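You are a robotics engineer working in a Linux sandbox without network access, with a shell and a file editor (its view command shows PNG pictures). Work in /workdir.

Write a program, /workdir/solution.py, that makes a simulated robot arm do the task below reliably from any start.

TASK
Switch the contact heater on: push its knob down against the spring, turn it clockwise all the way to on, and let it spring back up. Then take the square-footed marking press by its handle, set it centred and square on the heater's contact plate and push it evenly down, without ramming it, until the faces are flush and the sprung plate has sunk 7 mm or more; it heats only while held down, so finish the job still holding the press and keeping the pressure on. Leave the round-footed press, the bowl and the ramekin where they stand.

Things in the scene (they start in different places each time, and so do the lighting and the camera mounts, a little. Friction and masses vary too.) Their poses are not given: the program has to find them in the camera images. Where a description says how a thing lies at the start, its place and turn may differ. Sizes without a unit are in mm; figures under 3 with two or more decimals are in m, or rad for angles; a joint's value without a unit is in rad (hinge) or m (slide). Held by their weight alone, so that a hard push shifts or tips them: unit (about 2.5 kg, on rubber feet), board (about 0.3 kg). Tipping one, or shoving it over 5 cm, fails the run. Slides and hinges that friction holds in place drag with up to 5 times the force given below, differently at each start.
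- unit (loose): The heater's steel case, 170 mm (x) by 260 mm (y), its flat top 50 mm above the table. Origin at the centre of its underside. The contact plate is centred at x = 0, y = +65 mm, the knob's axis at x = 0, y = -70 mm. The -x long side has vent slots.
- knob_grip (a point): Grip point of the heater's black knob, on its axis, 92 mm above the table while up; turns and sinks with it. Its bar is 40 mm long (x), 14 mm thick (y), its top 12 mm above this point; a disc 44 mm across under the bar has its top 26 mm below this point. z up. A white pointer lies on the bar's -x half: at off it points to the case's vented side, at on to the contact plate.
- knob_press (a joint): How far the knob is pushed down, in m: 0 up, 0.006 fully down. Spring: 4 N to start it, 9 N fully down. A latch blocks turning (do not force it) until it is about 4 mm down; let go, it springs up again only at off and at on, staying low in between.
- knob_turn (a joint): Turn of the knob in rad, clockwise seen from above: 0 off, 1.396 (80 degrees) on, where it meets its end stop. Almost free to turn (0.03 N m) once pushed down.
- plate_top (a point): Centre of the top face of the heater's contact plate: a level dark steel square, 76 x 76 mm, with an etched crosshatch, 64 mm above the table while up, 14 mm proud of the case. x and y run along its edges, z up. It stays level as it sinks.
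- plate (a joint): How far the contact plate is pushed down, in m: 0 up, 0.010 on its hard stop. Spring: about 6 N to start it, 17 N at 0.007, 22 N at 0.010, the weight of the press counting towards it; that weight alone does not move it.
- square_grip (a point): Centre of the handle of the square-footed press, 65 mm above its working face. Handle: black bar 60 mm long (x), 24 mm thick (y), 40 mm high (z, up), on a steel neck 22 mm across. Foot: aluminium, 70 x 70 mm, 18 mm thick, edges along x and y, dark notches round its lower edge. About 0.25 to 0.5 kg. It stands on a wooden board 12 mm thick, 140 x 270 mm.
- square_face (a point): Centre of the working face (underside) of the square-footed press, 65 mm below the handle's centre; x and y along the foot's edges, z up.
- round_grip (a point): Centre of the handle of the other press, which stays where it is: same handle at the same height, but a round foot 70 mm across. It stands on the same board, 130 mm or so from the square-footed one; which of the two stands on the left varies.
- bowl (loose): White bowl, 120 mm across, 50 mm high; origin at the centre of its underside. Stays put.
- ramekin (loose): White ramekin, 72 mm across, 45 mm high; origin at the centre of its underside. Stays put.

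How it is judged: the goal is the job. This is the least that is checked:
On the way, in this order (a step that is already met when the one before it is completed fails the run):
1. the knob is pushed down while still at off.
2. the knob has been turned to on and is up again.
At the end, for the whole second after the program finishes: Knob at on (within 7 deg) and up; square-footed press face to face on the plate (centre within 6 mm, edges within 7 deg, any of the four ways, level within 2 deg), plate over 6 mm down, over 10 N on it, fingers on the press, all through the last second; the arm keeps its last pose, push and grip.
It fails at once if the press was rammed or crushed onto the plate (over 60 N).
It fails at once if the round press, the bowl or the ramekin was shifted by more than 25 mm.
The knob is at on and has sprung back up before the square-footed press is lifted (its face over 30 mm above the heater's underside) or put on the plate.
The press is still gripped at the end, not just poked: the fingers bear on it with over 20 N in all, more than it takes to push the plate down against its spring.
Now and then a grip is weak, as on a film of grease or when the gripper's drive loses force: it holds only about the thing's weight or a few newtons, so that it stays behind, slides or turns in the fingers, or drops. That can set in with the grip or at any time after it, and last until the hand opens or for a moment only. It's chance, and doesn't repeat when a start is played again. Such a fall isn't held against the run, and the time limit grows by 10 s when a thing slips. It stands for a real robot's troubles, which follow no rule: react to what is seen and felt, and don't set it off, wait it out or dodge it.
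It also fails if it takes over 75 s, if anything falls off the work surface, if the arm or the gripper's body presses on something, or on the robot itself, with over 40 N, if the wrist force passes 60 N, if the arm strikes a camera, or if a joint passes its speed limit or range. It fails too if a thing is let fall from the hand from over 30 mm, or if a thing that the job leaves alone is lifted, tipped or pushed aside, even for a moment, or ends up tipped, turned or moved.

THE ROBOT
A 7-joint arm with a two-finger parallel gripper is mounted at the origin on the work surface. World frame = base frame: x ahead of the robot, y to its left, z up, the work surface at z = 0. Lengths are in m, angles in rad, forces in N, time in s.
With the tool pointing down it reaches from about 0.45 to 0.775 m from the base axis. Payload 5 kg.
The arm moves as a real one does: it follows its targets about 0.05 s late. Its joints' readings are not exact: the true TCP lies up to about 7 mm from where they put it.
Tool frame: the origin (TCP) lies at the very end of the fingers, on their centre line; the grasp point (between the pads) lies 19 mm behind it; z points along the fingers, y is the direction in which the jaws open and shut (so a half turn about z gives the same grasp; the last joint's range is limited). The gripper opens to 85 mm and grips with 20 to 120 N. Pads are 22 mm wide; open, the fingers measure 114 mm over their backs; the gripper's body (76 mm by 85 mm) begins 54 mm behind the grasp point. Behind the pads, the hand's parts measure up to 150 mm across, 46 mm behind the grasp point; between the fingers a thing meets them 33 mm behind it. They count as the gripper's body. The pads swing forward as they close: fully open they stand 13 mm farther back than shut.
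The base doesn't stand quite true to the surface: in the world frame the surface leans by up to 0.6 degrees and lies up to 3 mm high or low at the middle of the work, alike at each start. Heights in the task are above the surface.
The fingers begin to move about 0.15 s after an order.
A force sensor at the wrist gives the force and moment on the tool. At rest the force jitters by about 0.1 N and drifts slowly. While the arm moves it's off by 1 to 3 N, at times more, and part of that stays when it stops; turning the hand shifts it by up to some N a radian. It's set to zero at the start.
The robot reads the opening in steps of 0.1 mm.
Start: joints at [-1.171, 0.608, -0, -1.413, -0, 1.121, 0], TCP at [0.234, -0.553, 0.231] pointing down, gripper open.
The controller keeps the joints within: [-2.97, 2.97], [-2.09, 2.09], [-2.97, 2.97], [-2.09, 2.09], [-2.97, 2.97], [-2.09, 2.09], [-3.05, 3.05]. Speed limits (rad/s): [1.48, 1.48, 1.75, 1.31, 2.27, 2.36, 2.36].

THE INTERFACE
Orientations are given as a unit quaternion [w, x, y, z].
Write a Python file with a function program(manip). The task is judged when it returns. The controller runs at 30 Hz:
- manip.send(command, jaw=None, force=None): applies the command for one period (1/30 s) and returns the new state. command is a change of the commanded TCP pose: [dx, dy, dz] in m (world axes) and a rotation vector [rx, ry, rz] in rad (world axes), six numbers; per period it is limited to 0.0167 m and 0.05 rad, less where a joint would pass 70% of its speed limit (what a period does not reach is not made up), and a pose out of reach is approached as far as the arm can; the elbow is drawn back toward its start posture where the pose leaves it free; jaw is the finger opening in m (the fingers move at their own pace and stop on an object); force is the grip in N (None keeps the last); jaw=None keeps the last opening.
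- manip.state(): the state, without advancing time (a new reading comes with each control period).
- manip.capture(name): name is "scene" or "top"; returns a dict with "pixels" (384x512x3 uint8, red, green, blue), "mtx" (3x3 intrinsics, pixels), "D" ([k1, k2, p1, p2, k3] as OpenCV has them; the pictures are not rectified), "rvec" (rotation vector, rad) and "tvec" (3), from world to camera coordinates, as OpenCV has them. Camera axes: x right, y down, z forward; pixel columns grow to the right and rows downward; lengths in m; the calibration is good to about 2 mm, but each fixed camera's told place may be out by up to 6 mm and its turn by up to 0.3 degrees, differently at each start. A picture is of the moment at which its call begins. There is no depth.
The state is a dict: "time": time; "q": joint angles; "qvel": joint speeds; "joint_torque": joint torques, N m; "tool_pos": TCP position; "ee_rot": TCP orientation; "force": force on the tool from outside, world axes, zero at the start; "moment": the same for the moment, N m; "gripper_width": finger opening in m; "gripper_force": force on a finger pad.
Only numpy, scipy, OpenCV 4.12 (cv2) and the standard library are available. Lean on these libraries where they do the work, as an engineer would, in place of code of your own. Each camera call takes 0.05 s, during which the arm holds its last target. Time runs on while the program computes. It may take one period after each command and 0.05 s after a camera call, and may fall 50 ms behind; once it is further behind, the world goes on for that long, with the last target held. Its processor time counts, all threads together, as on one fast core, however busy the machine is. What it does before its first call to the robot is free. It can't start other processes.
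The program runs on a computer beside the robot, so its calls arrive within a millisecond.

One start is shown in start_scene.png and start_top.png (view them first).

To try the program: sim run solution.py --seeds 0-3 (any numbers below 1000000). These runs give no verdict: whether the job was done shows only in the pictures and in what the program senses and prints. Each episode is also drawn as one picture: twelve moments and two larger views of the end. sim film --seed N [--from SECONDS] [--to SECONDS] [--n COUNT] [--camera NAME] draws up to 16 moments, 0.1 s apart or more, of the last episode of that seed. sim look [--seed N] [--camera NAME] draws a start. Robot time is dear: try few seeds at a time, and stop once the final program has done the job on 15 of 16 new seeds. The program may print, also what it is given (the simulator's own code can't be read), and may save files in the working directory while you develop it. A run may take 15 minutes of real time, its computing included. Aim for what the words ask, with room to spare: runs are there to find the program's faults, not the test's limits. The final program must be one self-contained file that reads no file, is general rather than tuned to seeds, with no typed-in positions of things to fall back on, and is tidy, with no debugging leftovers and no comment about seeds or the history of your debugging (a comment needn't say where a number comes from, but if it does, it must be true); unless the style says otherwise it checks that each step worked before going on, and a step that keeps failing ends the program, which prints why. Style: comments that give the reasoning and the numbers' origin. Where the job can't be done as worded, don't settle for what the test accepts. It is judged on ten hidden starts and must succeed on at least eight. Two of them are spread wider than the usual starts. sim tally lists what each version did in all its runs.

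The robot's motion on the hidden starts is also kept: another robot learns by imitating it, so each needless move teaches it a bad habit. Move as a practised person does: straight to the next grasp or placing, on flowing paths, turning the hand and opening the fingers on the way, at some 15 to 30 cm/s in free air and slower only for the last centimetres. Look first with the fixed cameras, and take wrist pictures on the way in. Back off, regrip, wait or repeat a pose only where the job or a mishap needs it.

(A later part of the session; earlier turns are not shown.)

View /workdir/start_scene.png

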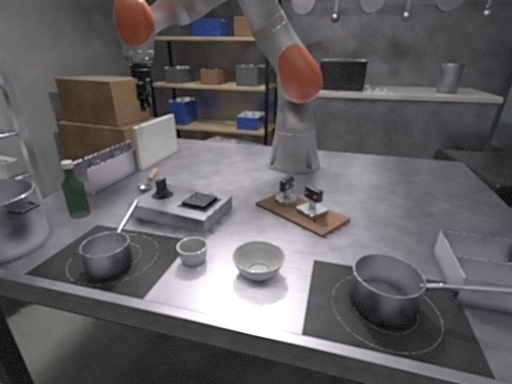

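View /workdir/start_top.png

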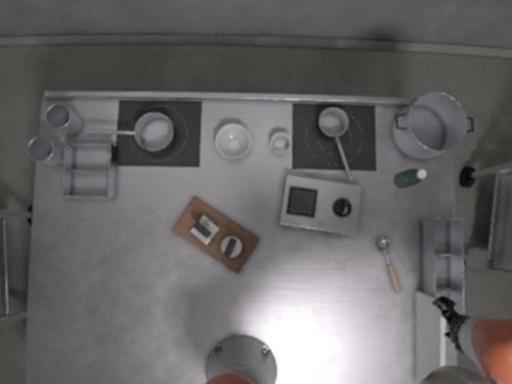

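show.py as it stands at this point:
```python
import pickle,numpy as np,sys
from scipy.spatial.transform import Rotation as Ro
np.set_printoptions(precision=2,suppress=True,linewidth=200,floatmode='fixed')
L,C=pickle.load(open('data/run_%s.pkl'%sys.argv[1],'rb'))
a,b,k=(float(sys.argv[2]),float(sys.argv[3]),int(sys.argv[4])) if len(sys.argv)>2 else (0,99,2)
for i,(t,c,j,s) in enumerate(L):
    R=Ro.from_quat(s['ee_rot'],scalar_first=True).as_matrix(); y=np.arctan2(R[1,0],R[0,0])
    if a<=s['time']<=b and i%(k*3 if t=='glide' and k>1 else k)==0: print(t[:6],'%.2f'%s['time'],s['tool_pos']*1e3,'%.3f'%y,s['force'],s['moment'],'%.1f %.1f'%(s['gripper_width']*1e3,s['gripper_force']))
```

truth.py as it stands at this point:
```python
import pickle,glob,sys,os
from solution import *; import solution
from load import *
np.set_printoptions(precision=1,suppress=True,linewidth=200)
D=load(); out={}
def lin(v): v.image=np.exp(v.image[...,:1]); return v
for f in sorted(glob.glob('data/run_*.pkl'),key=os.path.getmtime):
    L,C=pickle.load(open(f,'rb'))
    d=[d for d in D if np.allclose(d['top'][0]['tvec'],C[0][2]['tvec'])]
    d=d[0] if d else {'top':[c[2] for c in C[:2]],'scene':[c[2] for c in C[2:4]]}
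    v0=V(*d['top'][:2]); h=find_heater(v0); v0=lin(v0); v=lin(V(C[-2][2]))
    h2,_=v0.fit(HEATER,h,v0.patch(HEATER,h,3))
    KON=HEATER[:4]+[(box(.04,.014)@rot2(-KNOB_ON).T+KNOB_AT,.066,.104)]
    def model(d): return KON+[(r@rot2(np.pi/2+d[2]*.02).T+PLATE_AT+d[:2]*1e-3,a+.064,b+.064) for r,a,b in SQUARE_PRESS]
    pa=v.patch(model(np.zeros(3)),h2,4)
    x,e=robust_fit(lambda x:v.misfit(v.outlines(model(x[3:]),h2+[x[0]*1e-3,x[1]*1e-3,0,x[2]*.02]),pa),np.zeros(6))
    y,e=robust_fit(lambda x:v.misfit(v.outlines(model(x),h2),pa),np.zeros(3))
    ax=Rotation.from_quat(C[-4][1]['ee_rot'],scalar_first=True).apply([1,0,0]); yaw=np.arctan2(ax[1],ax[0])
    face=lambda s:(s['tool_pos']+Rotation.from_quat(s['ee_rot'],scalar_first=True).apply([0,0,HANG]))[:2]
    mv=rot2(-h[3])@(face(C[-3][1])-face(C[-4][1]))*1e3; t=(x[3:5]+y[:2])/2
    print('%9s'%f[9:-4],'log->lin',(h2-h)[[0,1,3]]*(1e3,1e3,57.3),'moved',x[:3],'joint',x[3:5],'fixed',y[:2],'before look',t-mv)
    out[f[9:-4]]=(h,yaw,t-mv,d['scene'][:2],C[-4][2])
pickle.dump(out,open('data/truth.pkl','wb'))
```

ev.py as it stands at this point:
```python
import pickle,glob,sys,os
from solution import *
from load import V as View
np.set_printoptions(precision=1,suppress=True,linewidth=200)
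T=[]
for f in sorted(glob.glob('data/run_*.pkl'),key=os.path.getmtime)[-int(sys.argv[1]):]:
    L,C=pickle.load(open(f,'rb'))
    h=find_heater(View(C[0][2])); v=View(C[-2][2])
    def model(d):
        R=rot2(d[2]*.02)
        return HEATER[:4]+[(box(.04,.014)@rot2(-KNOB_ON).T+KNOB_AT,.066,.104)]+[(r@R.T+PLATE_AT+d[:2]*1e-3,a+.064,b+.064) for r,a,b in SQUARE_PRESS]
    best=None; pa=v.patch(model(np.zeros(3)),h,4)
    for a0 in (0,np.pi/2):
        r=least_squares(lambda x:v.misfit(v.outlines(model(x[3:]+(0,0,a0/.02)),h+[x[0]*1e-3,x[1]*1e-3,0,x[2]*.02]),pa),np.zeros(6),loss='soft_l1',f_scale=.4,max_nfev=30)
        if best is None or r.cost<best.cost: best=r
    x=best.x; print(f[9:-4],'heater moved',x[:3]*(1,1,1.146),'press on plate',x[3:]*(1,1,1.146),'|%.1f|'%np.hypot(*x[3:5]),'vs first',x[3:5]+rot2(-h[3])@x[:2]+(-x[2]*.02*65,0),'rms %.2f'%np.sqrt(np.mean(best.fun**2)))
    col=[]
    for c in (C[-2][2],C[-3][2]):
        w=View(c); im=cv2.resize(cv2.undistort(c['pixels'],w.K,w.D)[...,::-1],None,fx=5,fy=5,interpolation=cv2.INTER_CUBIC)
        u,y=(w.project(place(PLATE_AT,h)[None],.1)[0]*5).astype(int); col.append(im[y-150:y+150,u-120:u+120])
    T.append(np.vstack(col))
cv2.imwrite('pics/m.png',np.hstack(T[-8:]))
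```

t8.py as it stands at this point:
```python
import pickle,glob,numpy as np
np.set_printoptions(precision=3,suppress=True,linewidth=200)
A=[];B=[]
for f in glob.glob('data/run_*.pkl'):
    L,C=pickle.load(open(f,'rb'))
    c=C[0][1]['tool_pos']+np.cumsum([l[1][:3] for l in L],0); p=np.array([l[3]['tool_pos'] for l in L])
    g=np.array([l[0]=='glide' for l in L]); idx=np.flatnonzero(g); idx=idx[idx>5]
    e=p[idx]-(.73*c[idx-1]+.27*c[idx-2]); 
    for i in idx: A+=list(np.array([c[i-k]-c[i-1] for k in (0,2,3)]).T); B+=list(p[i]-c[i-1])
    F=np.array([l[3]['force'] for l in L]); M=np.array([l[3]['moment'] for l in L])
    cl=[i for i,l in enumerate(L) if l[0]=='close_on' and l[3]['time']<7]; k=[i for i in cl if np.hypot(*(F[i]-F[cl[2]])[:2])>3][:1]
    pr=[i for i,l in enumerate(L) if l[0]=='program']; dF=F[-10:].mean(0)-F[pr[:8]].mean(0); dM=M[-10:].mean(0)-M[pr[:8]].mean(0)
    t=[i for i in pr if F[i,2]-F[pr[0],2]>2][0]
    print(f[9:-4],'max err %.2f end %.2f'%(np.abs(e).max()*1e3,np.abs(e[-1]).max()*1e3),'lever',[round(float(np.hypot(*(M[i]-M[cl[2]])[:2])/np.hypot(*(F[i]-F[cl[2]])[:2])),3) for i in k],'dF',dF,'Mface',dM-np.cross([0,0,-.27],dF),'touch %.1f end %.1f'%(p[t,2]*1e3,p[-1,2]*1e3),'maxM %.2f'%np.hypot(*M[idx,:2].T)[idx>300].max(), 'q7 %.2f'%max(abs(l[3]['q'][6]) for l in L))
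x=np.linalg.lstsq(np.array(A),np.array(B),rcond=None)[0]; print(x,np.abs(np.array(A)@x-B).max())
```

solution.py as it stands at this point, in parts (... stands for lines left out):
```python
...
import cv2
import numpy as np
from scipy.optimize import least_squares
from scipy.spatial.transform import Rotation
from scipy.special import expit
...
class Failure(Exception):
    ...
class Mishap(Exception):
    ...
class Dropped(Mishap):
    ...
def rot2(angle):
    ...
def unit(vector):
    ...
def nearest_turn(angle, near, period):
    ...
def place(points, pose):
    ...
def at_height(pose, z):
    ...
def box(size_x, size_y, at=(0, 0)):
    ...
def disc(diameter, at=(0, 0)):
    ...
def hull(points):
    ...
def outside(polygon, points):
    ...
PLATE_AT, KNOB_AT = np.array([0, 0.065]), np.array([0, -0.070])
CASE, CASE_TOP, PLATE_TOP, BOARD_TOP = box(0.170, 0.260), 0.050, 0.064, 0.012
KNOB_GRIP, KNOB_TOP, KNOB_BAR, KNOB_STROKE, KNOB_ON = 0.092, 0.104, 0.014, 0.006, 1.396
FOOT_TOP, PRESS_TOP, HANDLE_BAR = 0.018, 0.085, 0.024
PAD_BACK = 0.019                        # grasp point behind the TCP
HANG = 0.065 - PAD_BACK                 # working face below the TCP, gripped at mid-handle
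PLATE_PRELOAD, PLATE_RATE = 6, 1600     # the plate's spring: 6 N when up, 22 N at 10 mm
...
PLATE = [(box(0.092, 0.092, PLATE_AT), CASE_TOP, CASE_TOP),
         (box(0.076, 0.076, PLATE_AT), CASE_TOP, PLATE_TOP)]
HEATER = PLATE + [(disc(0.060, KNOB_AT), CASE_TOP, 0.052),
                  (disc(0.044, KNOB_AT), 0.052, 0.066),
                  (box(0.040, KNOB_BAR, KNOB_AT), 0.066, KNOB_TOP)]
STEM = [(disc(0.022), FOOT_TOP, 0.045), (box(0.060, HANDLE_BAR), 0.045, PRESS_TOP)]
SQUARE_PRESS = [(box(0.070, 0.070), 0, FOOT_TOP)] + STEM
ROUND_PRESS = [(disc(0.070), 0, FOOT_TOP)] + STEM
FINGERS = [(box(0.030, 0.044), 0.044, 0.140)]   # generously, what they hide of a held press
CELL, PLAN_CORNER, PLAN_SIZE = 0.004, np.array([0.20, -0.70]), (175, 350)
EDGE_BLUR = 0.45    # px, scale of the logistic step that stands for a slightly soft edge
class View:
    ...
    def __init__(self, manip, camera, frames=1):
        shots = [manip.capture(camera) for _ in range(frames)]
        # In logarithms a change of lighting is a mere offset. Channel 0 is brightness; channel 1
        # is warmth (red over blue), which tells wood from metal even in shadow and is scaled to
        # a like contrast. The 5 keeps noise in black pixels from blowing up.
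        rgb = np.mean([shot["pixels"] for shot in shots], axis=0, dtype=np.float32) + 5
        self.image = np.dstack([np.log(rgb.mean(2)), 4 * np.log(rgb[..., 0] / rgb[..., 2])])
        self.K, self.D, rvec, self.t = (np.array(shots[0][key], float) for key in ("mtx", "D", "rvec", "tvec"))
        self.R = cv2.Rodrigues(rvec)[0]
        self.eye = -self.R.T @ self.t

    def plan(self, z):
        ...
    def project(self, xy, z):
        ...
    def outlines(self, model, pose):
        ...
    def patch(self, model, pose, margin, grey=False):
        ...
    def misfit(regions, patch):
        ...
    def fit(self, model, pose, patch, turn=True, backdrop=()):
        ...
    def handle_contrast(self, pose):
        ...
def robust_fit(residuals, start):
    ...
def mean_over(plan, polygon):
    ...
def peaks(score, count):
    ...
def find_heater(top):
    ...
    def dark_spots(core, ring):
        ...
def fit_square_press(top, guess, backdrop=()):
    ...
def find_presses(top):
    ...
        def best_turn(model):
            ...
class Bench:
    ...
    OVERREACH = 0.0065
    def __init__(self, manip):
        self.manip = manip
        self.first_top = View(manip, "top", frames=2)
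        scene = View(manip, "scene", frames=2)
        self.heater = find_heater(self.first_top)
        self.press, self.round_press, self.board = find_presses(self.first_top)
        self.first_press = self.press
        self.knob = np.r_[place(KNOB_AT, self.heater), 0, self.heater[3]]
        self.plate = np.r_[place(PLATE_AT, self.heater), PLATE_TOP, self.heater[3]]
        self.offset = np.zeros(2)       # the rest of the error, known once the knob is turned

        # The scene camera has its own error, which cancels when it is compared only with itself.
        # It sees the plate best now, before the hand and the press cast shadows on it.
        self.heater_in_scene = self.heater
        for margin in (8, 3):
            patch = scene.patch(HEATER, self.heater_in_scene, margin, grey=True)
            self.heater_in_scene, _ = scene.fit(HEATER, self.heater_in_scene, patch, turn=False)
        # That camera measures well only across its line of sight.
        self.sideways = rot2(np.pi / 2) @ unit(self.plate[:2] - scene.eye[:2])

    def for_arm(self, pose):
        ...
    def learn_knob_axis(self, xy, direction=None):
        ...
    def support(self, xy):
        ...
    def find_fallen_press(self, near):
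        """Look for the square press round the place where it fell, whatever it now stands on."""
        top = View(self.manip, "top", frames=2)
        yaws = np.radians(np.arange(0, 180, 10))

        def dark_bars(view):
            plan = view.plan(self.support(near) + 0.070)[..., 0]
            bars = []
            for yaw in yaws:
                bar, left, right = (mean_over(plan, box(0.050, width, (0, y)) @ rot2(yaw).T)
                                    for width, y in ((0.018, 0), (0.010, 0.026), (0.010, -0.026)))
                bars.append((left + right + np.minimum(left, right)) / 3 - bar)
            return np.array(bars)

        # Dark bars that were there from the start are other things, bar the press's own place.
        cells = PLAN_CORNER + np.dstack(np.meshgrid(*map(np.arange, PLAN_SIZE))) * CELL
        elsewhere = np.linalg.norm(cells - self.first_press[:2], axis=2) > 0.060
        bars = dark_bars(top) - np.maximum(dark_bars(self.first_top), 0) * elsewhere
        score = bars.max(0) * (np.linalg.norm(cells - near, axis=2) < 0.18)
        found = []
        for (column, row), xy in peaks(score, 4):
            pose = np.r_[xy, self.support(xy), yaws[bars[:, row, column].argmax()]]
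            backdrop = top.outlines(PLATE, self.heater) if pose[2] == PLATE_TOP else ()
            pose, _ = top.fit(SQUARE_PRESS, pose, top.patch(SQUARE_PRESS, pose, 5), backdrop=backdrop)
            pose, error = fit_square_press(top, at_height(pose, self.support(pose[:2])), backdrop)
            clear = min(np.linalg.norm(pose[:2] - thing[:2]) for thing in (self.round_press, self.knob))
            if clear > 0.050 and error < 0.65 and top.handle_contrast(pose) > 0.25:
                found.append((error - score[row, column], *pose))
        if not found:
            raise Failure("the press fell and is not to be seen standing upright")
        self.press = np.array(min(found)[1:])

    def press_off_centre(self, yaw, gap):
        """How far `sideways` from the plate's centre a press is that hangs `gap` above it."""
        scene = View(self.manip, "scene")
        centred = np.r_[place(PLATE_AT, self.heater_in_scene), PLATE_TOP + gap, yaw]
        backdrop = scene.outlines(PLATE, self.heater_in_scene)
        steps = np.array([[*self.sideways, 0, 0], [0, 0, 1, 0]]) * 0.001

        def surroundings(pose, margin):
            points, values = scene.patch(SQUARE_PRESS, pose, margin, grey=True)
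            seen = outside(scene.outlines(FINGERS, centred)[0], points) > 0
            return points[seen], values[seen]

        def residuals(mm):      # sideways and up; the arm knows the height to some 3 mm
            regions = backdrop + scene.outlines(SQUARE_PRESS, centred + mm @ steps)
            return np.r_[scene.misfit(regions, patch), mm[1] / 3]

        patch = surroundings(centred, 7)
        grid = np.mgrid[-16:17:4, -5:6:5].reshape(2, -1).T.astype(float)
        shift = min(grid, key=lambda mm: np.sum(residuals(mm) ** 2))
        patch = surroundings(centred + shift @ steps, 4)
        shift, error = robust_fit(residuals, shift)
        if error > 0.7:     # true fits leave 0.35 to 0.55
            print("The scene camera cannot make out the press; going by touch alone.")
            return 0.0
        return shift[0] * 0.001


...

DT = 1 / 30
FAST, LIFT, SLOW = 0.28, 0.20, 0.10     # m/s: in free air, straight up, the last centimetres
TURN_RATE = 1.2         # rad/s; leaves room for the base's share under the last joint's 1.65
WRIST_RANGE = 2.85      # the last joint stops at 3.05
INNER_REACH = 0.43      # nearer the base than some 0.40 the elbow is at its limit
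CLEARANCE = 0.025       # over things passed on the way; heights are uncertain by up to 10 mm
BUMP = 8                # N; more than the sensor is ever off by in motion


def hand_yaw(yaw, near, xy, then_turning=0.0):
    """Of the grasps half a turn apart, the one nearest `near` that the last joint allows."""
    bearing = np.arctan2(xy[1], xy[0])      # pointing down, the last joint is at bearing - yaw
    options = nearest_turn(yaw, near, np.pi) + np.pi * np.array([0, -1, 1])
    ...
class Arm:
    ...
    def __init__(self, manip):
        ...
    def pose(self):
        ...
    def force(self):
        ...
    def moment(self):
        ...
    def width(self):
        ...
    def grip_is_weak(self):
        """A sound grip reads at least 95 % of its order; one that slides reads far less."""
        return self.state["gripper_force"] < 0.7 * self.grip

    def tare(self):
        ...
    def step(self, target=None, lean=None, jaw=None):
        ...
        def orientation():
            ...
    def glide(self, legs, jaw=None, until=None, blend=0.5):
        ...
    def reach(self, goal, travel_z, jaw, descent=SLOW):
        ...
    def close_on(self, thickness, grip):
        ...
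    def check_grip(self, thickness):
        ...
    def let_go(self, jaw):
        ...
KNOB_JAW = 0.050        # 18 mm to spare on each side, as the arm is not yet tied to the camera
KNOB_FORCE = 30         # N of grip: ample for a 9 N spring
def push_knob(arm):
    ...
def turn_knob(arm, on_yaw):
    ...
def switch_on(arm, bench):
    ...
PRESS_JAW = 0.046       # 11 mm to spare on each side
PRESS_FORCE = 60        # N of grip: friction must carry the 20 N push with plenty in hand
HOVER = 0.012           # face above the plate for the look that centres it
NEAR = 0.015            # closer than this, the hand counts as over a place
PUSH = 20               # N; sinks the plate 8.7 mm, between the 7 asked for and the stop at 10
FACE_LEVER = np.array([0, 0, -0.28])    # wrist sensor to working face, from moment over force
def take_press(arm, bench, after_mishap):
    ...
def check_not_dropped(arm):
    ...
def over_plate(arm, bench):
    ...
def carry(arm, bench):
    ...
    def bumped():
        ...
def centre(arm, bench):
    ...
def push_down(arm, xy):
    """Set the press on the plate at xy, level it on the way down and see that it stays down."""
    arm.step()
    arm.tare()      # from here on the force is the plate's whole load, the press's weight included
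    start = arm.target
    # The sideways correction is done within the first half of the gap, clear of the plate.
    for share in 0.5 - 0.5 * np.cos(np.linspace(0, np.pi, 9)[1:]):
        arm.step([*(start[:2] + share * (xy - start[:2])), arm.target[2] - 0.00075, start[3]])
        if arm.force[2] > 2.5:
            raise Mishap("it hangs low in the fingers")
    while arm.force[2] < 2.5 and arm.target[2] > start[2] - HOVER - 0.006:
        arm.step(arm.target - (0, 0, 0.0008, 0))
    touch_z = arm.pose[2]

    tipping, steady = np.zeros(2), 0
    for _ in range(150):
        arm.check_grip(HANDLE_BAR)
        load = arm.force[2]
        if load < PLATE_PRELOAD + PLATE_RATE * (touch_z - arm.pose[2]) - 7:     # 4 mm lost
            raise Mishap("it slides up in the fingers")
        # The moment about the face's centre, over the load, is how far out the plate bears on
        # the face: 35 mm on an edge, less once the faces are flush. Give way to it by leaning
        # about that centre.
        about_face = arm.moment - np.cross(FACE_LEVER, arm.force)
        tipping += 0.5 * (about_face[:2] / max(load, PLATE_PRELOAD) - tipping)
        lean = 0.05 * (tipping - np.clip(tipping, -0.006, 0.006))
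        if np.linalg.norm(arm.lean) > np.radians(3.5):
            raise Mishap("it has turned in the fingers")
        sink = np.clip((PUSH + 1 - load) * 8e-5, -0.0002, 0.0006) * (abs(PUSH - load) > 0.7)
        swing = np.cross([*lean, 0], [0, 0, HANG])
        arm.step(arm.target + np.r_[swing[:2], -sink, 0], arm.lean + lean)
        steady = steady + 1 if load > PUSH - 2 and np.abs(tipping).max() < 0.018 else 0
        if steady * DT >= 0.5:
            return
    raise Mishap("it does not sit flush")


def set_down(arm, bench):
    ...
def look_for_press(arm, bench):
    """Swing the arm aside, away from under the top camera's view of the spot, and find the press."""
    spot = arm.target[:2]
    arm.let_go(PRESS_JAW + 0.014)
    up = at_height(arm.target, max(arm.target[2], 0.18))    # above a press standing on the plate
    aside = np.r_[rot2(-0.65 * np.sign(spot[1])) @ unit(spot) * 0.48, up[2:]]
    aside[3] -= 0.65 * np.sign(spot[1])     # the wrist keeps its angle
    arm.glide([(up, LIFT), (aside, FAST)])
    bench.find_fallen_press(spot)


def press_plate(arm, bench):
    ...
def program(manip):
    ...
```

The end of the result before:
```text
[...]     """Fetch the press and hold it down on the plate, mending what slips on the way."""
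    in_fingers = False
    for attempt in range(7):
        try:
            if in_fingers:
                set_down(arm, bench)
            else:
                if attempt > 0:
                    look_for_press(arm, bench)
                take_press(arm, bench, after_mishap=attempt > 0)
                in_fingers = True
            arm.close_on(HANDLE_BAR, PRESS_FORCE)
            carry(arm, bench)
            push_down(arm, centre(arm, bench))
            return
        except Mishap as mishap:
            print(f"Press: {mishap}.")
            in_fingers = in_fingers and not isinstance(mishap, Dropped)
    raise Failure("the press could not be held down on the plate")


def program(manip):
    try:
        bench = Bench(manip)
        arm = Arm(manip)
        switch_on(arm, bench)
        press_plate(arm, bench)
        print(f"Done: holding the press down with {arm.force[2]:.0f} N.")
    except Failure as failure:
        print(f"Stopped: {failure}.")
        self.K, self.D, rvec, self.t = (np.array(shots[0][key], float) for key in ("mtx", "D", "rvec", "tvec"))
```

```bash
cd /workdir; python3 show.py 598_-303 13.8 15.3 1; python3 show.py 571_228 17.2 18.2 1; python3 show.py 571_228 11.5 14.2 2;  python3 - <<'E'
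s=open('truth.py').read()
s=s.replace("key=os.path.getmtime):","key=os.path.getmtime)[-int(sys.argv[1]):]:").replace("pickle.dump(out,open('data/truth.pkl','wb'))","").replace(",'before look',t-mv",",'yaw %.1f'%(x[5]*1.146),'|%.1f|'%max(np.hypot(*x[3:5]),np.hypot(*y[:2]))")
open('truth2.py','w').write(s)
E
OMP_NUM_THREADS=1 python3 truth2.py 4
```

View /workdir/pics/m.png

```text
push_d 13.82 [ 601.03 -229.51  116.82] -1.671 [-0.25 -0.22 -2.39] [-0.03  0.01  0.01] 23.4 58.7
push_d 13.86 [ 601.04 -229.55  116.07] -1.671 [-0.41  0.45 -2.53] [0.06 0.06 0.00] 23.2 59.4
push_d 13.89 [ 601.04 -229.56  115.29] -1.671 [ 0.23 -0.23 -2.39] [-0.04 -0.00  0.01] 23.2 59.5
push_d 13.93 [ 601.04 -229.55  114.49] -1.671 [ 0.18  0.26 -2.83] [0.00 0.02 0.01] 23.2 59.5
push_d 13.96 [ 601.04 -229.54  113.69] -1.671 [ 0.25  0.49 -2.55] [-0.01  0.02  0.02] 23.2 59.5
push_d 13.99 [ 601.03 -229.55  112.89] -1.671 [-0.19  0.28 -2.69] [-0.01  0.02 -0.00] 23.2 59.5
push_d 14.03 [ 601.04 -229.55  112.09] -1.671 [ 0.02  0.07 -3.03] [-0.01  0.02  0.00] 23.2 59.5
push_d 14.06 [ 601.03 -229.54  111.29] -1.671 [-0.18  0.28 -2.58] [-0.02  0.01 -0.00] 23.2 59.5
push_d 14.09 [ 601.09 -229.58  110.56] -1.671 [0.01 0.14 4.61] [0.03 0.21 0.00] 23.4 60.4
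push_d 14.12 [ 601.15 -229.60  109.90] -1.671 [-0.43  0.50  5.07] [0.06 0.29 0.00] 23.4 60.5
push_d 14.16 [ 601.19 -229.61  109.30] -1.671 [-0.44  0.12  5.91] [0.06 0.29 0.00] 23.4 60.6
push_d 14.19 [ 601.23 -229.61  108.74] -1.671 [-0.09 -0.08  6.55] [0.06 0.32 0.01] 23.4 60.7
push_d 14.22 [ 601.30 -229.62  108.18] -1.671 [-0.84  0.60  7.67] [0.07 0.40 0.01] 23.4 60.9
push_d 14.26 [ 601.38 -229.64  107.62] -1.671 [-0.55  0.12  7.87] [0.06 0.43 0.02] 23.4 61.0
push_d 14.29 [ 601.45 -229.65  107.05] -1.671 [-0.67  0.05  8.41] [0.05 0.49 0.01] 23.4 61.4
push_d 14.32 [ 601.51 -229.66  106.47] -1.671 [-0.80  0.01  8.41] [0.03 0.49 0.01] 23.4 62.4
push_d 14.36 [ 601.57 -229.66  105.87] -1.671 [-0.87 -0.23  8.79] [0.02 0.48 0.01] 23.4 63.6
push_d 14.39 [ 601.62 -229.67  105.28] -1.671 [-0.80 -0.43  9.08] [ 0.02  0.51 -0.00] 23.4 64.7
push_d 14.43 [ 601.68 -229.66  104.68] -1.671 [-1.29 -0.34  8.99] [ 0.02  0.53 -0.01] 23.4 65.8
push_d 14.46 [ 601.73 -229.67  104.08] -1.671 [-1.03 -0.07  8.37] [ 0.04  0.58 -0.02] 23.4 66.8
push_d 14.49 [ 601.75 -229.68  103.46] -1.671 [-0.72 -0.11  8.28] [ 0.04  0.52 -0.00] 23.4 66.9
push_d 14.53 [ 601.79 -229.69  102.85] -1.671 [-1.17  0.13  8.38] [0.05 0.53 0.00] 23.4 66.9
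set_do 14.56 [ 601.80 -229.70  102.37] -1.671 [-1.05  0.06  6.71] [-0.01  0.42  0.01] 23.4 66.9
set_do 14.59 [ 601.77 -229.69  102.45] -1.671 [-0.83  0.00  6.95] [-0.04  0.37  0.02] 23.4 66.9
set_do 14.62 [ 601.78 -229.69  102.96] -1.671 [-0.82  0.17  6.87] [0.01 0.40 0.02] 23.4 66.8
set_do 14.66 [ 601.79 -229.69  103.58] -1.671 [-0.75 -0.01  5.71] [0.01 0.39 0.02] 23.4 66.7
set_do 14.69 [ 601.79 -229.69  104.19] -1.671 [-0.70  0.26  4.78] [-0.00  0.35  0.01] 23.4 66.5
set_do 14.72 [ 601.79 -229.69  104.79] -1.671 [-0.30 -0.10  3.70] [-0.01  0.29  0.01] 23.4 66.4
let_go 14.76 [ 601.79 -229.70  105.31] -1.671 [-1.17  0.01  4.16] [0.01 0.37 0.01] 23.4 66.3
let_go 14.79 [ 601.79 -229.69  105.49] -1.671 [-0.02 -0.17 -1.51] [-0.03  0.01  0.00] 23.4 65.6
let_go 14.82 [ 601.77 -229.67  105.46] -1.671 [ 0.28 -0.38 -0.07] [-0.07 -0.01  0.00] 23.4 65.7
let_go 14.86 [ 601.78 -229.67  105.44] -1.671 [ 0.02 -0.39  0.75] [-0.06  0.04  0.01] 23.4 65.7
let_go 14.89 [ 601.76 -229.67  105.43] -1.671 [-0.40 -0.22 -0.13] [-0.01  0.01 -0.01] 24.7 0.0
let_go 14.93 [ 601.76 -229.65  105.41] -1.671 [-0.10 -0.11  0.23] [-0.02 -0.01 -0.01] 29.2 0.0
glide 14.96 [ 601.75 -229.65  105.42] -1.671 [ 0.05 -0.06  0.10] [-0.01 -0.01  0.00] 34.2 0.0
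glide 14.99 [ 601.78 -229.66  105.57] -1.671 [ 0.45 -0.10 -0.52] [-0.02 -0.04 -0.01] 37.5 0.0
glide 15.03 [ 601.75 -229.62  106.05] -1.671 [ 0.74  0.08 -0.79] [-0.01 -0.02  0.00] 38.0 0.0
glide 15.06 [ 601.71 -229.61  106.95] -1.671 [ 0.87  0.09 -0.14] [-0.02 -0.01 -0.01] 38.0 0.0
glide 15.09 [ 601.70 -229.61  108.10] -1.671 [0.52 0.11 1.08] [-0.01 -0.02 -0.00] 38.0 0.0
glide 15.12 [ 601.71 -229.63  109.13] -1.671 [ 0.13 -0.05  0.88] [-0.02  0.01 -0.01] 38.0 0.0
glide 15.16 [ 601.80 -229.67  109.80] -1.671 [ 0.30 -0.11  1.12] [-0.00 -0.00 -0.00] 38.0 0.0
close_ 15.24 [ 601.77 -229.69  110.11] -1.671 [-0.11 -0.20  0.06] [-0.01  0.02 -0.01] 38.0 0.0
close_ 15.28 [ 601.75 -229.67  110.07] -1.671 [ 0.27 -0.08 -0.05] [-0.01  0.01 -0.00] 38.0 0.0
push_d 17.22 [567.45 284.36 112.86] -1.647 [-0.20  0.04 -3.70] [-0.03  0.03  0.00] 23.4 59.1
push_d 17.25 [567.46 284.35 112.06] -1.647 [-0.41  0.21 -3.56] [-0.02  0.03 -0.00] 23.4 59.1
push_d 17.28 [567.50 284.40 111.32] -1.647 [-0.33  1.51  0.83] [ 0.10  0.16 -0.02] 23.4 59.7
push_d 17.32 [567.55 284.43 110.63] -1.647 [-0.54 -0.02  3.22] [ 0.03  0.34 -0.01] 23.4 60.1
push_d 17.35 [567.57 284.44 110.03] -1.647 [-0.53 -0.40  4.37] [-0.05  0.32 -0.02] 23.4 60.2
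push_d 17.38 [567.60 284.48 109.47] -1.647 [-0.30 -0.41  4.99] [-0.15  0.33 -0.01] 23.4 60.3
push_d 17.42 [567.65 284.48 108.91] -1.647 [ 0.10 -0.69  5.73] [-0.15  0.34  0.00] 23.4 60.4
push_d 17.45 [567.68 284.47 108.35] -1.647 [-0.49 -1.34  6.91] [-0.18  0.38  0.00] 23.4 60.5
push_d 17.48 [567.77 284.48 107.79] -1.647 [-0.20 -1.61  7.72] [-0.20  0.43  0.01] 23.4 60.6
push_d 17.52 [567.85 284.48 107.22] -1.647 [-0.23 -1.46  8.01] [-0.15  0.46  0.02] 23.4 60.8
push_d 17.55 [567.91 284.50 106.64] -1.647 [-0.77 -0.32  8.24] [-0.03  0.47  0.01] 23.4 61.5
push_d 17.58 [567.96 284.52 106.06] -1.647 [-0.59 -0.47  8.56] [0.04 0.53 0.01] 23.4 62.7
push_d 17.62 [568.01 284.49 105.46] -1.647 [-0.65 -0.02  8.91] [0.06 0.56 0.01] 23.4 63.8
push_d 17.65 [568.07 284.48 104.87] -1.647 [-0.49  0.51  8.48] [0.06 0.55 0.01] 23.4 64.8
push_d 17.68 [568.12 284.45 104.27] -1.647 [-0.44 -0.05  8.66] [0.04 0.56 0.00] 23.4 65.9
push_d 17.72 [568.17 284.43 103.67] -1.647 [-0.95 -0.20  7.45] [0.02 0.54 0.02] 23.4 66.5
set_do 17.75 [568.19 284.43 103.18] -1.647 [-0.16  0.21  5.96] [0.06 0.44 0.03] 23.4 66.5
set_do 17.78 [568.18 284.41 103.26] -1.647 [0.04 0.27 5.90] [0.12 0.36 0.01] 23.4 66.4
set_do 17.82 [568.19 284.41 103.76] -1.647 [-0.48  0.08  5.98] [0.06 0.38 0.01] 23.4 66.3
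set_do 17.85 [568.19 284.42 104.38] -1.647 [-0.57  0.21  5.08] [ 0.05  0.35 -0.01] 23.4 66.2
set_do 17.88 [568.18 284.42 104.99] -1.647 [-0.49  0.30  4.07] [ 0.06  0.30 -0.01] 23.4 66.0
set_do 17.92 [568.18 284.42 105.59] -1.647 [-0.76  0.20  3.02] [ 0.08  0.25 -0.01] 23.4 65.9
let_go 17.95 [568.18 284.42 106.11] -1.647 [-0.76 -0.05  3.87] [ 0.04  0.33 -0.00] 23.4 65.9
let_go 17.98 [568.19 284.42 106.34] -1.647 [-0.58  0.18  2.93] [ 0.04  0.29 -0.02] 23.4 65.9
let_go 18.02 [568.18 284.42 106.36] -1.647 [-0.23  0.50  2.44] [ 0.08  0.20 -0.01] 23.4 65.8
let_go 18.05 [568.17 284.42 106.34] -1.647 [-0.05  0.46  2.47] [ 0.08  0.19 -0.01] 23.4 65.8
let_go 18.08 [568.15 284.41 106.31] -1.647 [-0.07 -0.02 -0.28] [-0.02  0.00  0.00] 24.7 0.0
let_go 18.12 [568.14 284.37 106.24] -1.647 [-0.07  0.04  0.07] [-0.02  0.00 -0.00] 29.2 0.0
glide 18.15 [568.13 284.35 106.24] -1.647 [ 0.10  0.25 -0.12] [-0.02  0.01 -0.00] 34.2 0.0
glide 18.18 [568.15 284.37 106.37] -1.647 [ 0.67 -0.04 -0.52] [-0.03 -0.02 -0.02] 37.5 0.0
close_ 11.55 [ 596.30 -167.39   58.00] -0.887 [ 0.18 -0.16  0.24] [-0.02  0.01  0.01] 33.1 0.0
close_ 11.62 [ 596.30 -167.39   58.00] -0.887 [ 0.16 -0.32  0.12] [-0.01  0.02  0.01] 30.8 0.0
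close_ 11.68 [ 596.29 -167.39   58.00] -0.887 [-0.02 -0.11  0.23] [-0.02  0.01  0.01] 28.5 0.0
close_ 11.75 [ 596.29 -167.39   58.00] -0.887 [ 0.15 -0.17  0.16] [-0.02  0.01  0.01] 26.0 0.0
close_ 11.82 [ 596.27 -167.42   58.02] -0.887 [-1.97 -0.08 12.05] [-0.39  0.99 -0.01] 23.8 19.4
close_ 11.88 [ 596.34 -167.49   58.22] -0.887 [-1.56 -0.21  7.31] [-0.29  0.64 -0.03] 23.4 58.4
close_ 11.95 [ 596.34 -167.49   58.22] -0.887 [-1.42 -0.26  7.69] [-0.31  0.63 -0.02] 23.4 58.4
set_do 12.15 [ 596.17 -167.43   58.90] -0.887 [-0.14 -0.38 -0.43] [-0.05  0.11  0.00] 23.7 30.8
let_go 12.22 [ 596.37 -167.42   58.29] -0.887 [0.48 0.18 2.36] [-0.07  0.06  0.00] 23.7 29.0
let_go 12.28 [ 596.35 -167.42   58.08] -0.887 [0.40 0.08 2.96] [-0.06  0.07 -0.00] 23.7 28.8
let_go 12.35 [ 596.33 -167.42   58.07] -0.887 [-0.20  0.07 -0.84] [ 0.08 -0.05  0.01] 25.1 0.6
glide 12.55 [ 596.27 -167.41   58.00] -0.887 [-0.13 -0.27  0.12] [-0.01  0.01  0.00] 38.0 0.0
close_ 12.62 [ 596.26 -167.42   58.00] -0.887 [-0.14 -0.34  0.15] [-0.01  0.01  0.01] 38.0 0.0
close_ 12.68 [ 596.26 -167.42   58.00] -0.887 [-0.11 -0.32 -0.01] [-0.01  0.01  0.00] 38.0 0.0
close_ 12.75 [ 596.27 -167.42   58.00] -0.887 [-0.00 -0.21  0.08] [-0.01  0.01  0.00] 37.1 0.0
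close_ 12.82 [ 596.26 -167.42   58.00] -0.887 [ 0.03 -0.24  0.05] [-0.01  0.00  0.01] 34.7 0.0
close_ 12.88 [ 596.27 -167.41   58.00] -0.887 [-0.23 -0.33  0.13] [-0.01  0.01 -0.00] 32.4 0.0
close_ 12.95 [ 596.27 -167.42   58.00] -0.887 [-0.04 -0.27  0.35] [-0.01  0.00  0.00] 29.9 0.0
close_ 13.02 [ 596.26 -167.42   58.00] -0.887 [ 0.06 -0.40  0.13] [-0.01  0.01 -0.00] 27.6 0.0
close_ 13.08 [ 596.27 -167.42   58.00] -0.887 [0.23 0.21 0.69] [ 0.17 -0.17  0.02] 25.1 0.9
close_ 13.15 [ 596.30 -167.45   58.13] -0.887 [-2.44 -0.89 10.01] [-0.46  0.83 -0.03] 23.5 46.3
close_ 13.22 [ 596.31 -167.50   58.22] -0.887 [-1.01 -0.07  7.43] [-0.21  0.53 -0.02] 23.4 59.0
close_ 13.28 [ 596.31 -167.50   58.22] -0.887 [-0.98 -0.11  7.06] [-0.19  0.50 -0.02] 23.4 59.0
glide 13.35 [ 596.30 -167.50   58.22] -0.887 [-0.93 -0.14  6.75] [-0.16  0.46 -0.03] 23.4 59.0
glide 13.55 [ 595.94 -167.37   62.18] -0.887 [-0.84 -0.94 -5.70] [0.02 0.04 0.00] 23.4 58.8
glide 13.75 [ 595.96 -167.38   89.56] -0.887 [ 0.61 -1.22 -3.09] [ 0.01  0.03 -0.00] 23.4 58.8
glide 13.95 [ 596.12 -167.40  129.44] -0.887 [-1.02  0.29 -3.54] [-0.00  0.03  0.02] 23.4 59.1
glide 14.15 [ 595.71 -159.86  163.93] -0.901 [ 1.10 -2.07 -3.09] [-0.22  0.01  0.00] 23.4 59.1
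  449_258 log->lin [-0.1  0.  -0. ] moved [ 0.5 -0.6 -0.4] joint [-3.1 -0.2] fixed [-2.2 -0.5] yaw 1.2 |3.1|
 598_-303 log->lin [-0.  -0.1 -0. ] moved [ 0.3  0.5 -0. ] joint [-1.8 -0.2] fixed [-1.5  0.3] yaw -0.5 |1.8|
  438_302 log->lin [ 0.1 -0.  -0. ] moved [ 0.1 -0.2  0.2] joint [ 1.  -0.5] fixed [ 0.9 -0.6] yaw -1.2 |1.1|
  571_228 log->lin [-0.  0.  0.] moved [ 0.2  0.  -0.1] joint [-2.  -0.9] fixed [-1.7 -0.8] yaw 1.2 |2.2|
```

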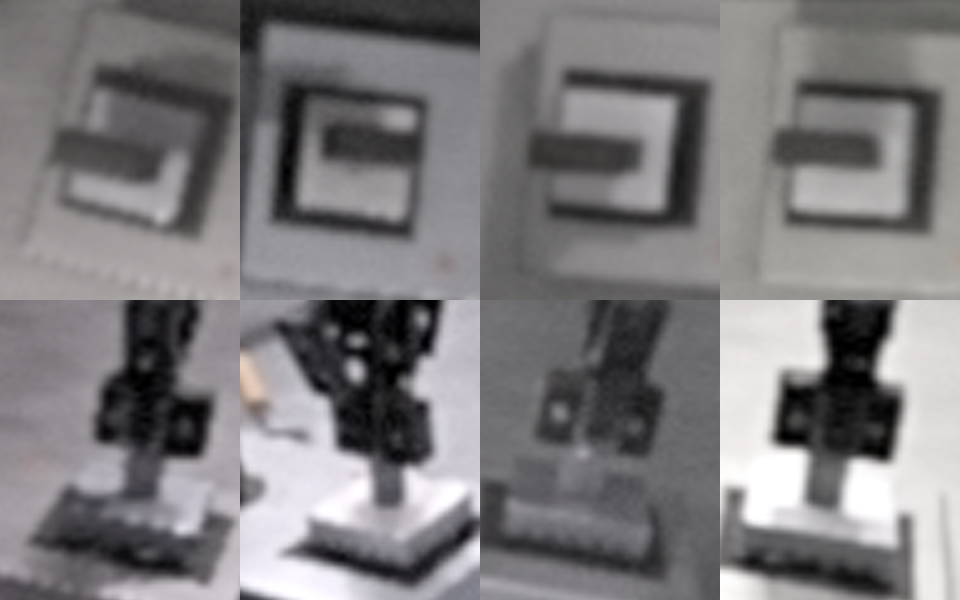

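```bash
cd /workdir; python3 - <<'E'
import pickle,glob,numpy as np
zs=[];xs=[]
for f in glob.glob('data/run_*.pkl'):
    L,C=pickle.load(open(f,'rb')); n=[l[0] for l in L]
    if 'push_down' not in n or 'set_down' in n or 'let_go' not in n: continue
    j=n.index('push_down'); i=max(k for k in range(j) if n[k]=='close_on'); k=i
    while n[k-1]=='close_on': k-=1
    F=np.array([l[3]['force'] for l in L[i+12:j]])-L[k+2][3]['force']; zs.append(F[:,2].max()); xs.append(np.hypot(*F[:,:2].T).max())
print(np.round(sorted(zs),1),np.round(sorted(xs),1))
s=open('solution.py').read()
def rep(a,b):
    global s
    assert s.count(a)==1,a
    s=s.replace(a,b)
rep('''        self.K, self.D, rvec, self.t = (np.array(shots[0][key], float) for key in ("mtx", "D", "rvec", "tvec"))
        self.R = cv2.Rodrigues(rvec)[0]''','''        self.K, self.D, self.t = (np.array(shots[0][key], float) for key in ("mtx", "D", "tvec"))
        self.R = cv2.Rodrigues(np.array(shots[0]["rvec"], float))[0]''')
rep("are other things, bar the press's own place.","are other things, except at the press's place.")
rep("one that slides reads far less.","one that is sliding off reads far less.")
rep("# N; more than the sensor is ever off by in motion","# N; well above the sensor's 1 to 3 N of error in motion")
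rep("self.heater_in_scene, _ = scene.fit(HEATER, self.heater_in_scene, patch, turn=False)\n","self.heater_in_scene, error = scene.fit(HEATER, self.heater_in_scene, patch, turn=False)\n        self.scene_sees_heater = error < 0.7    # true fits leave 0.3 to 0.6\n")
rep("        if error > 0.7:     # true fits leave 0.35 to 0.55","        if error > 0.7 or not self.scene_sees_heater:   # true fits leave up to 0.55")
rep("cannot make out the press; going","cannot make out the press on the plate; going")
rep("Swing the arm aside, away from under the top camera's view of the spot, and find the press.","Swing the arm out of the top camera's view of the spot, and find the press there.")
rep("# mend","# mend") if False else None
rep('''        sink = np.clip(''','''        # Sink more slowly as the load nears its goal, and stand still once it is there.
        sink = np.clip(''')
open('solution.py','w').write(s)
E
sim run solution.py --seeds 2000-2007 | grep -v printed
```

```text
[-2.9 -2.5 -2.3 -2.3 -1.9 -1.8 -1.5 -1.5 -1.4 -1.1 -1.1 -1.1 -0.9 -0.9
 -0.7 -0.6 -0.4  0.1] [0.4 2.7 2.9 3.  3.1 3.3 3.5 3.5 3.6 3.6 3.8 3.8 3.8 3.9 4.2 4.4 4.5 4.6]
seed 2000: ran (15.99 s, 0.34 s of it while the program computed)
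  peaks (forces smoothed over 0.04 s; joint_speed as a share of its limit): {'wrist_N': 21.68, 'joint_speed': 0.37}
    Done: holding the press down with 20 N.
seed 2001: ran (15.66 s, 0.28 s of it while the program computed)
  peaks (forces smoothed over 0.04 s; joint_speed as a share of its limit): {'wrist_N': 20.5, 'joint_speed': 0.65}
    Done: holding the press down with 20 N.
seed 2002: ran (17.77 s, 0.29 s of it while the program computed)
  peaks (forces smoothed over 0.04 s; joint_speed as a share of its limit): {'wrist_N': 19.18, 'joint_speed': 0.44}
    Done: holding the press down with 20 N.
seed 2003: ran (17.82 s, 0.24 s of it while the program computed)
  peaks (forces smoothed over 0.04 s; joint_speed as a share of its limit): {'wrist_N': 19.7, 'joint_speed': 0.38}
    Done: holding the press down with 20 N.
seed 2004: ran (16.71 s, 0.29 s of it while the program computed)
  peaks (forces smoothed over 0.04 s; joint_speed as a share of its limit): {'wrist_N': 21.96, 'joint_speed': 0.54}
    Done: holding the press down with 20 N.
seed 2005: ran (18.17 s, 0.22 s of it while the program computed)
  peaks (forces smoothed over 0.04 s; joint_speed as a share of its limit): {'wrist_N': 24.18, 'joint_speed': 0.45}
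    Done: holding the press down with 20 N.
seed 2006: ran (19.46 s, 0.24 s of it while the program computed)
  peaks (forces smoothed over 0.04 s; joint_speed as a share of its limit): {'wrist_N': 19.8, 'joint_speed': 0.48}
    Done: holding the press down with 20 N.
seed 2007: ran (17.13 s, 0.32 s of it while the program computed)
  peaks (forces smoothed over 0.04 s; joint_speed as a share of its limit): {'wrist_N': 18.84, 'joint_speed': 0.44}
    Done: holding the press down with 20 N.
seed 2000 drawn, picture: /workdir/pics/film_113_2000.png
seed 2001 drawn, picture: /workdir/pics/film_113_2001.png
seed 2002 drawn, picture: /workdir/pics/film_113_2002.png
seed 2003 drawn, picture: /workdir/pics/film_113_2003.png
seed 2004 drawn, picture: /workdir/pics/film_113_2004.png
seed 2005 drawn, picture: /workdir/pics/film_113_2005.png
seed 2006 drawn, picture: /workdir/pics/film_113_2006.png
seed 2007 drawn, picture: /workdir/pics/film_113_2007.png
8 run
```

```bash
cd /workdir; sim run solution.py --seeds 2008-2015 | grep -v -e printed -e drawn; python3 - <<'E'
import cv2,glob,numpy as np
T=[]
for s in range(2000,2016):
    im=cv2.imread(glob.glob('pics/film_*_%d.png'%s)[0]); c=cv2.resize(im[820:1000,740:1120],None,fx=1.3,fy=1.3,interpolation=cv2.INTER_CUBIC); c=np.clip(c*(110/c.mean()),0,255).astype(np.uint8)
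    cv2.putText(c,str(s),(4,16),0,.5,(0,255,255)); T.append(c)
cv2.imwrite('pics/m.png',np.vstack([np.hstack(T[i:i+4]) for i in range(0,16,4)]))
E
sim tally | tail -25
```

View /workdir/pics/m.png

```text
seed 2008: ran (17.54 s, 0.29 s of it while the program computed)
  peaks (forces smoothed over 0.04 s; joint_speed as a share of its limit): {'wrist_N': 21.63, 'joint_speed': 0.41}
    Done: holding the press down with 20 N.
seed 2009: ran (19.87 s, 0.26 s of it while the program computed)
  peaks (forces smoothed over 0.04 s; joint_speed as a share of its limit): {'wrist_N': 18.23, 'joint_speed': 0.65}
    Press: the grip is weak.
    Done: holding the press down with 20 N.
seed 2010: ran (18.82 s, 0.27 s of it while the program computed)
  peaks (forces smoothed over 0.04 s; joint_speed as a share of its limit): {'wrist_N': 21.42, 'joint_speed': 0.58}
    Done: holding the press down with 20 N.
seed 2011: ran (17.12 s, 0.37 s of it while the program computed)
  peaks (forces smoothed over 0.04 s; joint_speed as a share of its limit): {'wrist_N': 21.04, 'joint_speed': 0.4}
    Done: holding the press down with 20 N.
seed 2012: ran (17.69 s, 0.28 s of it while the program computed)
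  peaks (forces smoothed over 0.04 s; joint_speed as a share of its limit): {'wrist_N': 22.65, 'joint_speed': 0.51}
    Done: holding the press down with 20 N.
seed 2013: ran (16.52 s, 0.23 s of it while the program computed)
  peaks (forces smoothed over 0.04 s; joint_speed as a share of its limit): {'wrist_N': 20.03, 'joint_speed': 0.65}
    Done: holding the press down with 20 N.
seed 2014: ran (19.48 s, 0.33 s of it while the program computed)
  peaks (forces smoothed over 0.04 s; joint_speed as a share of its limit): {'wrist_N': 18.88, 'joint_speed': 0.49}
    Done: holding the press down with 19 N.
seed 2015: ran (15.83 s, 0.22 s of it while the program computed)
  peaks (forces smoothed over 0.04 s; joint_speed as a share of its limit): {'wrist_N': 19.6, 'joint_speed': 0.43}
    Done: holding the press down with 20 N.
8 run
version 1, grab.py: 2 runs, on seeds 0-1; peak wrist force 0 N, highest fall 0 mm, largest shift of a thing to be left alone 0 mm
version 2, grab.py: 58 runs, on seeds 2-19,100-139; peak wrist force 0 N, highest fall 0 mm, largest shift of a thing to be left alone 0 mm
version 3, probe.py: 1 runs, on seeds 0; peak wrist force 38 N, highest fall 0 mm, largest shift of a thing to be left alone 0 mm
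version 4, dev.py: 8 runs, on seeds 0,2-8; peak wrist force 24 N, highest fall 0 mm, largest shift of a thing to be left alone 0 mm
version 5, dev.py: 14 runs, on seeds 0-2,9-19; peak wrist force 25 N, highest fall 0 mm, largest shift of a thing to be left alone 0 mm
version 6, fault.py: 18 runs, on seeds 0-5; peak wrist force 67 N, highest fall 91 mm, largest shift of a thing to be left alone 5 mm
version 7, dev.py: 4 runs, on seeds 100,109,117,136; peak wrist force 26 N, highest fall 0 mm, largest shift of a thing to be left alone 0 mm
version 8, solution.py as it stands: 16 runs, on seeds 2000-2015; peak wrist force 24 N, highest fall 0 mm, largest shift of a thing to be left alone 0 mm
```

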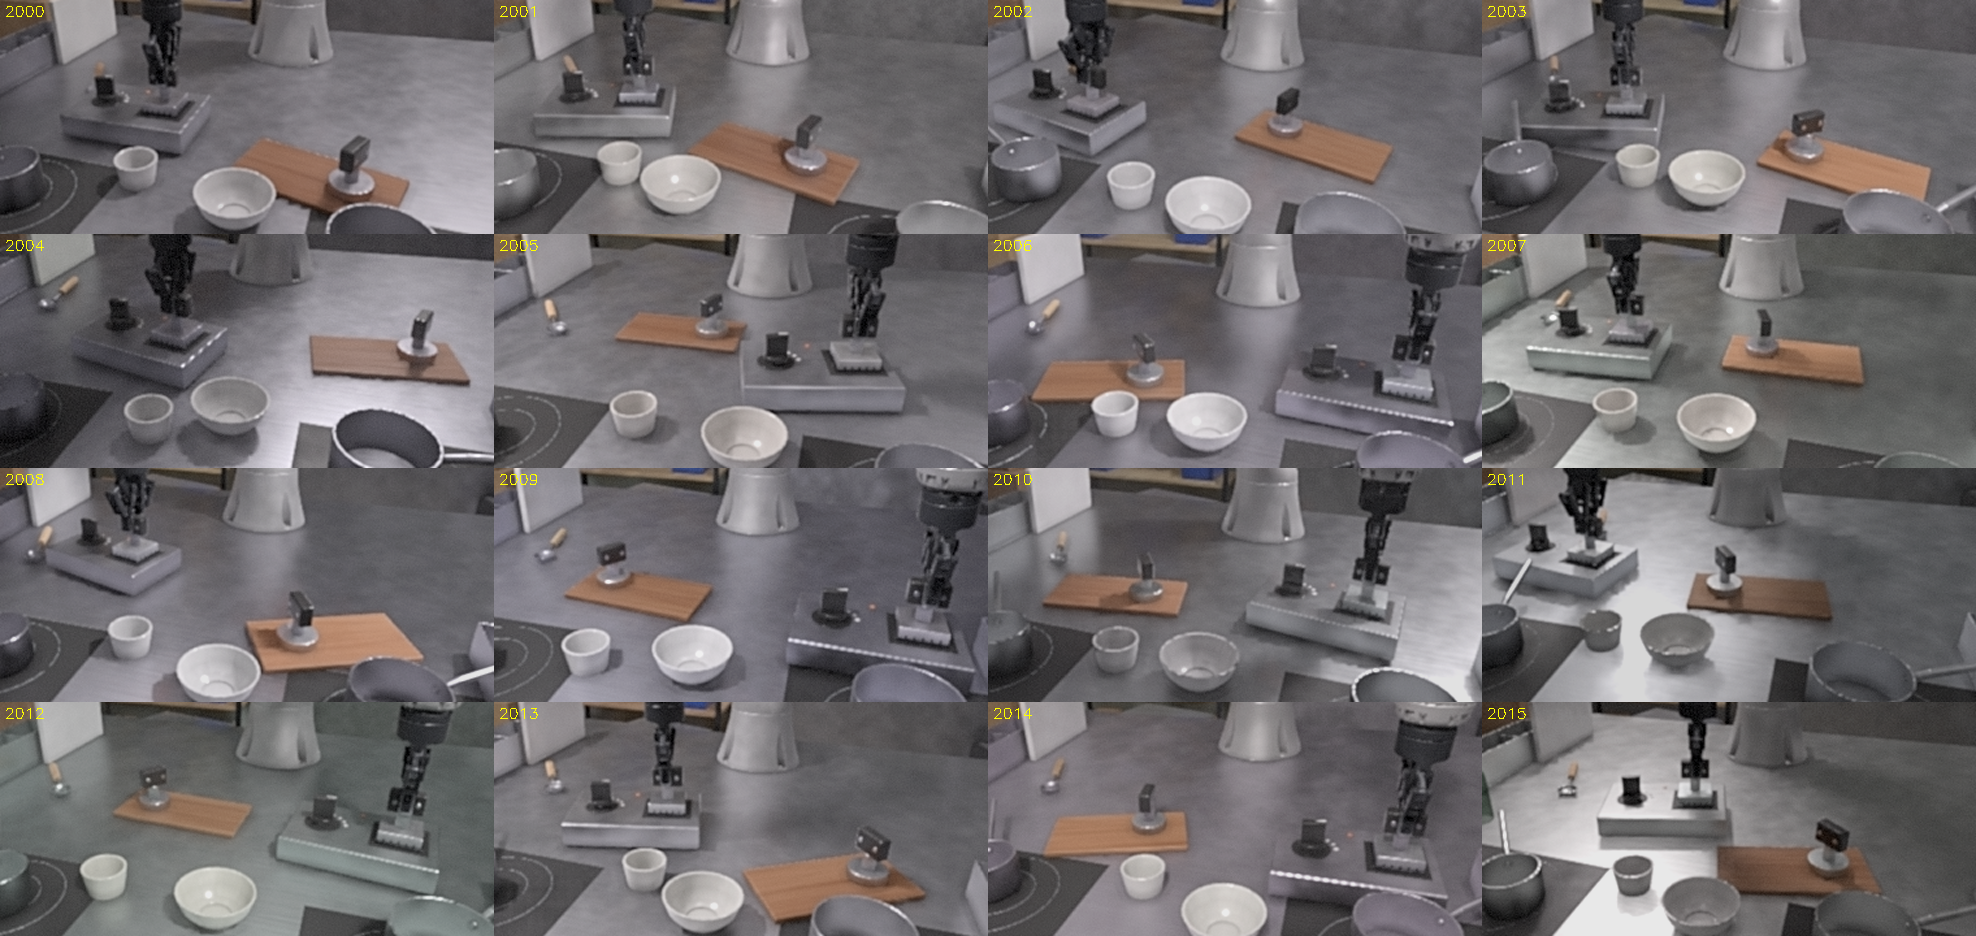

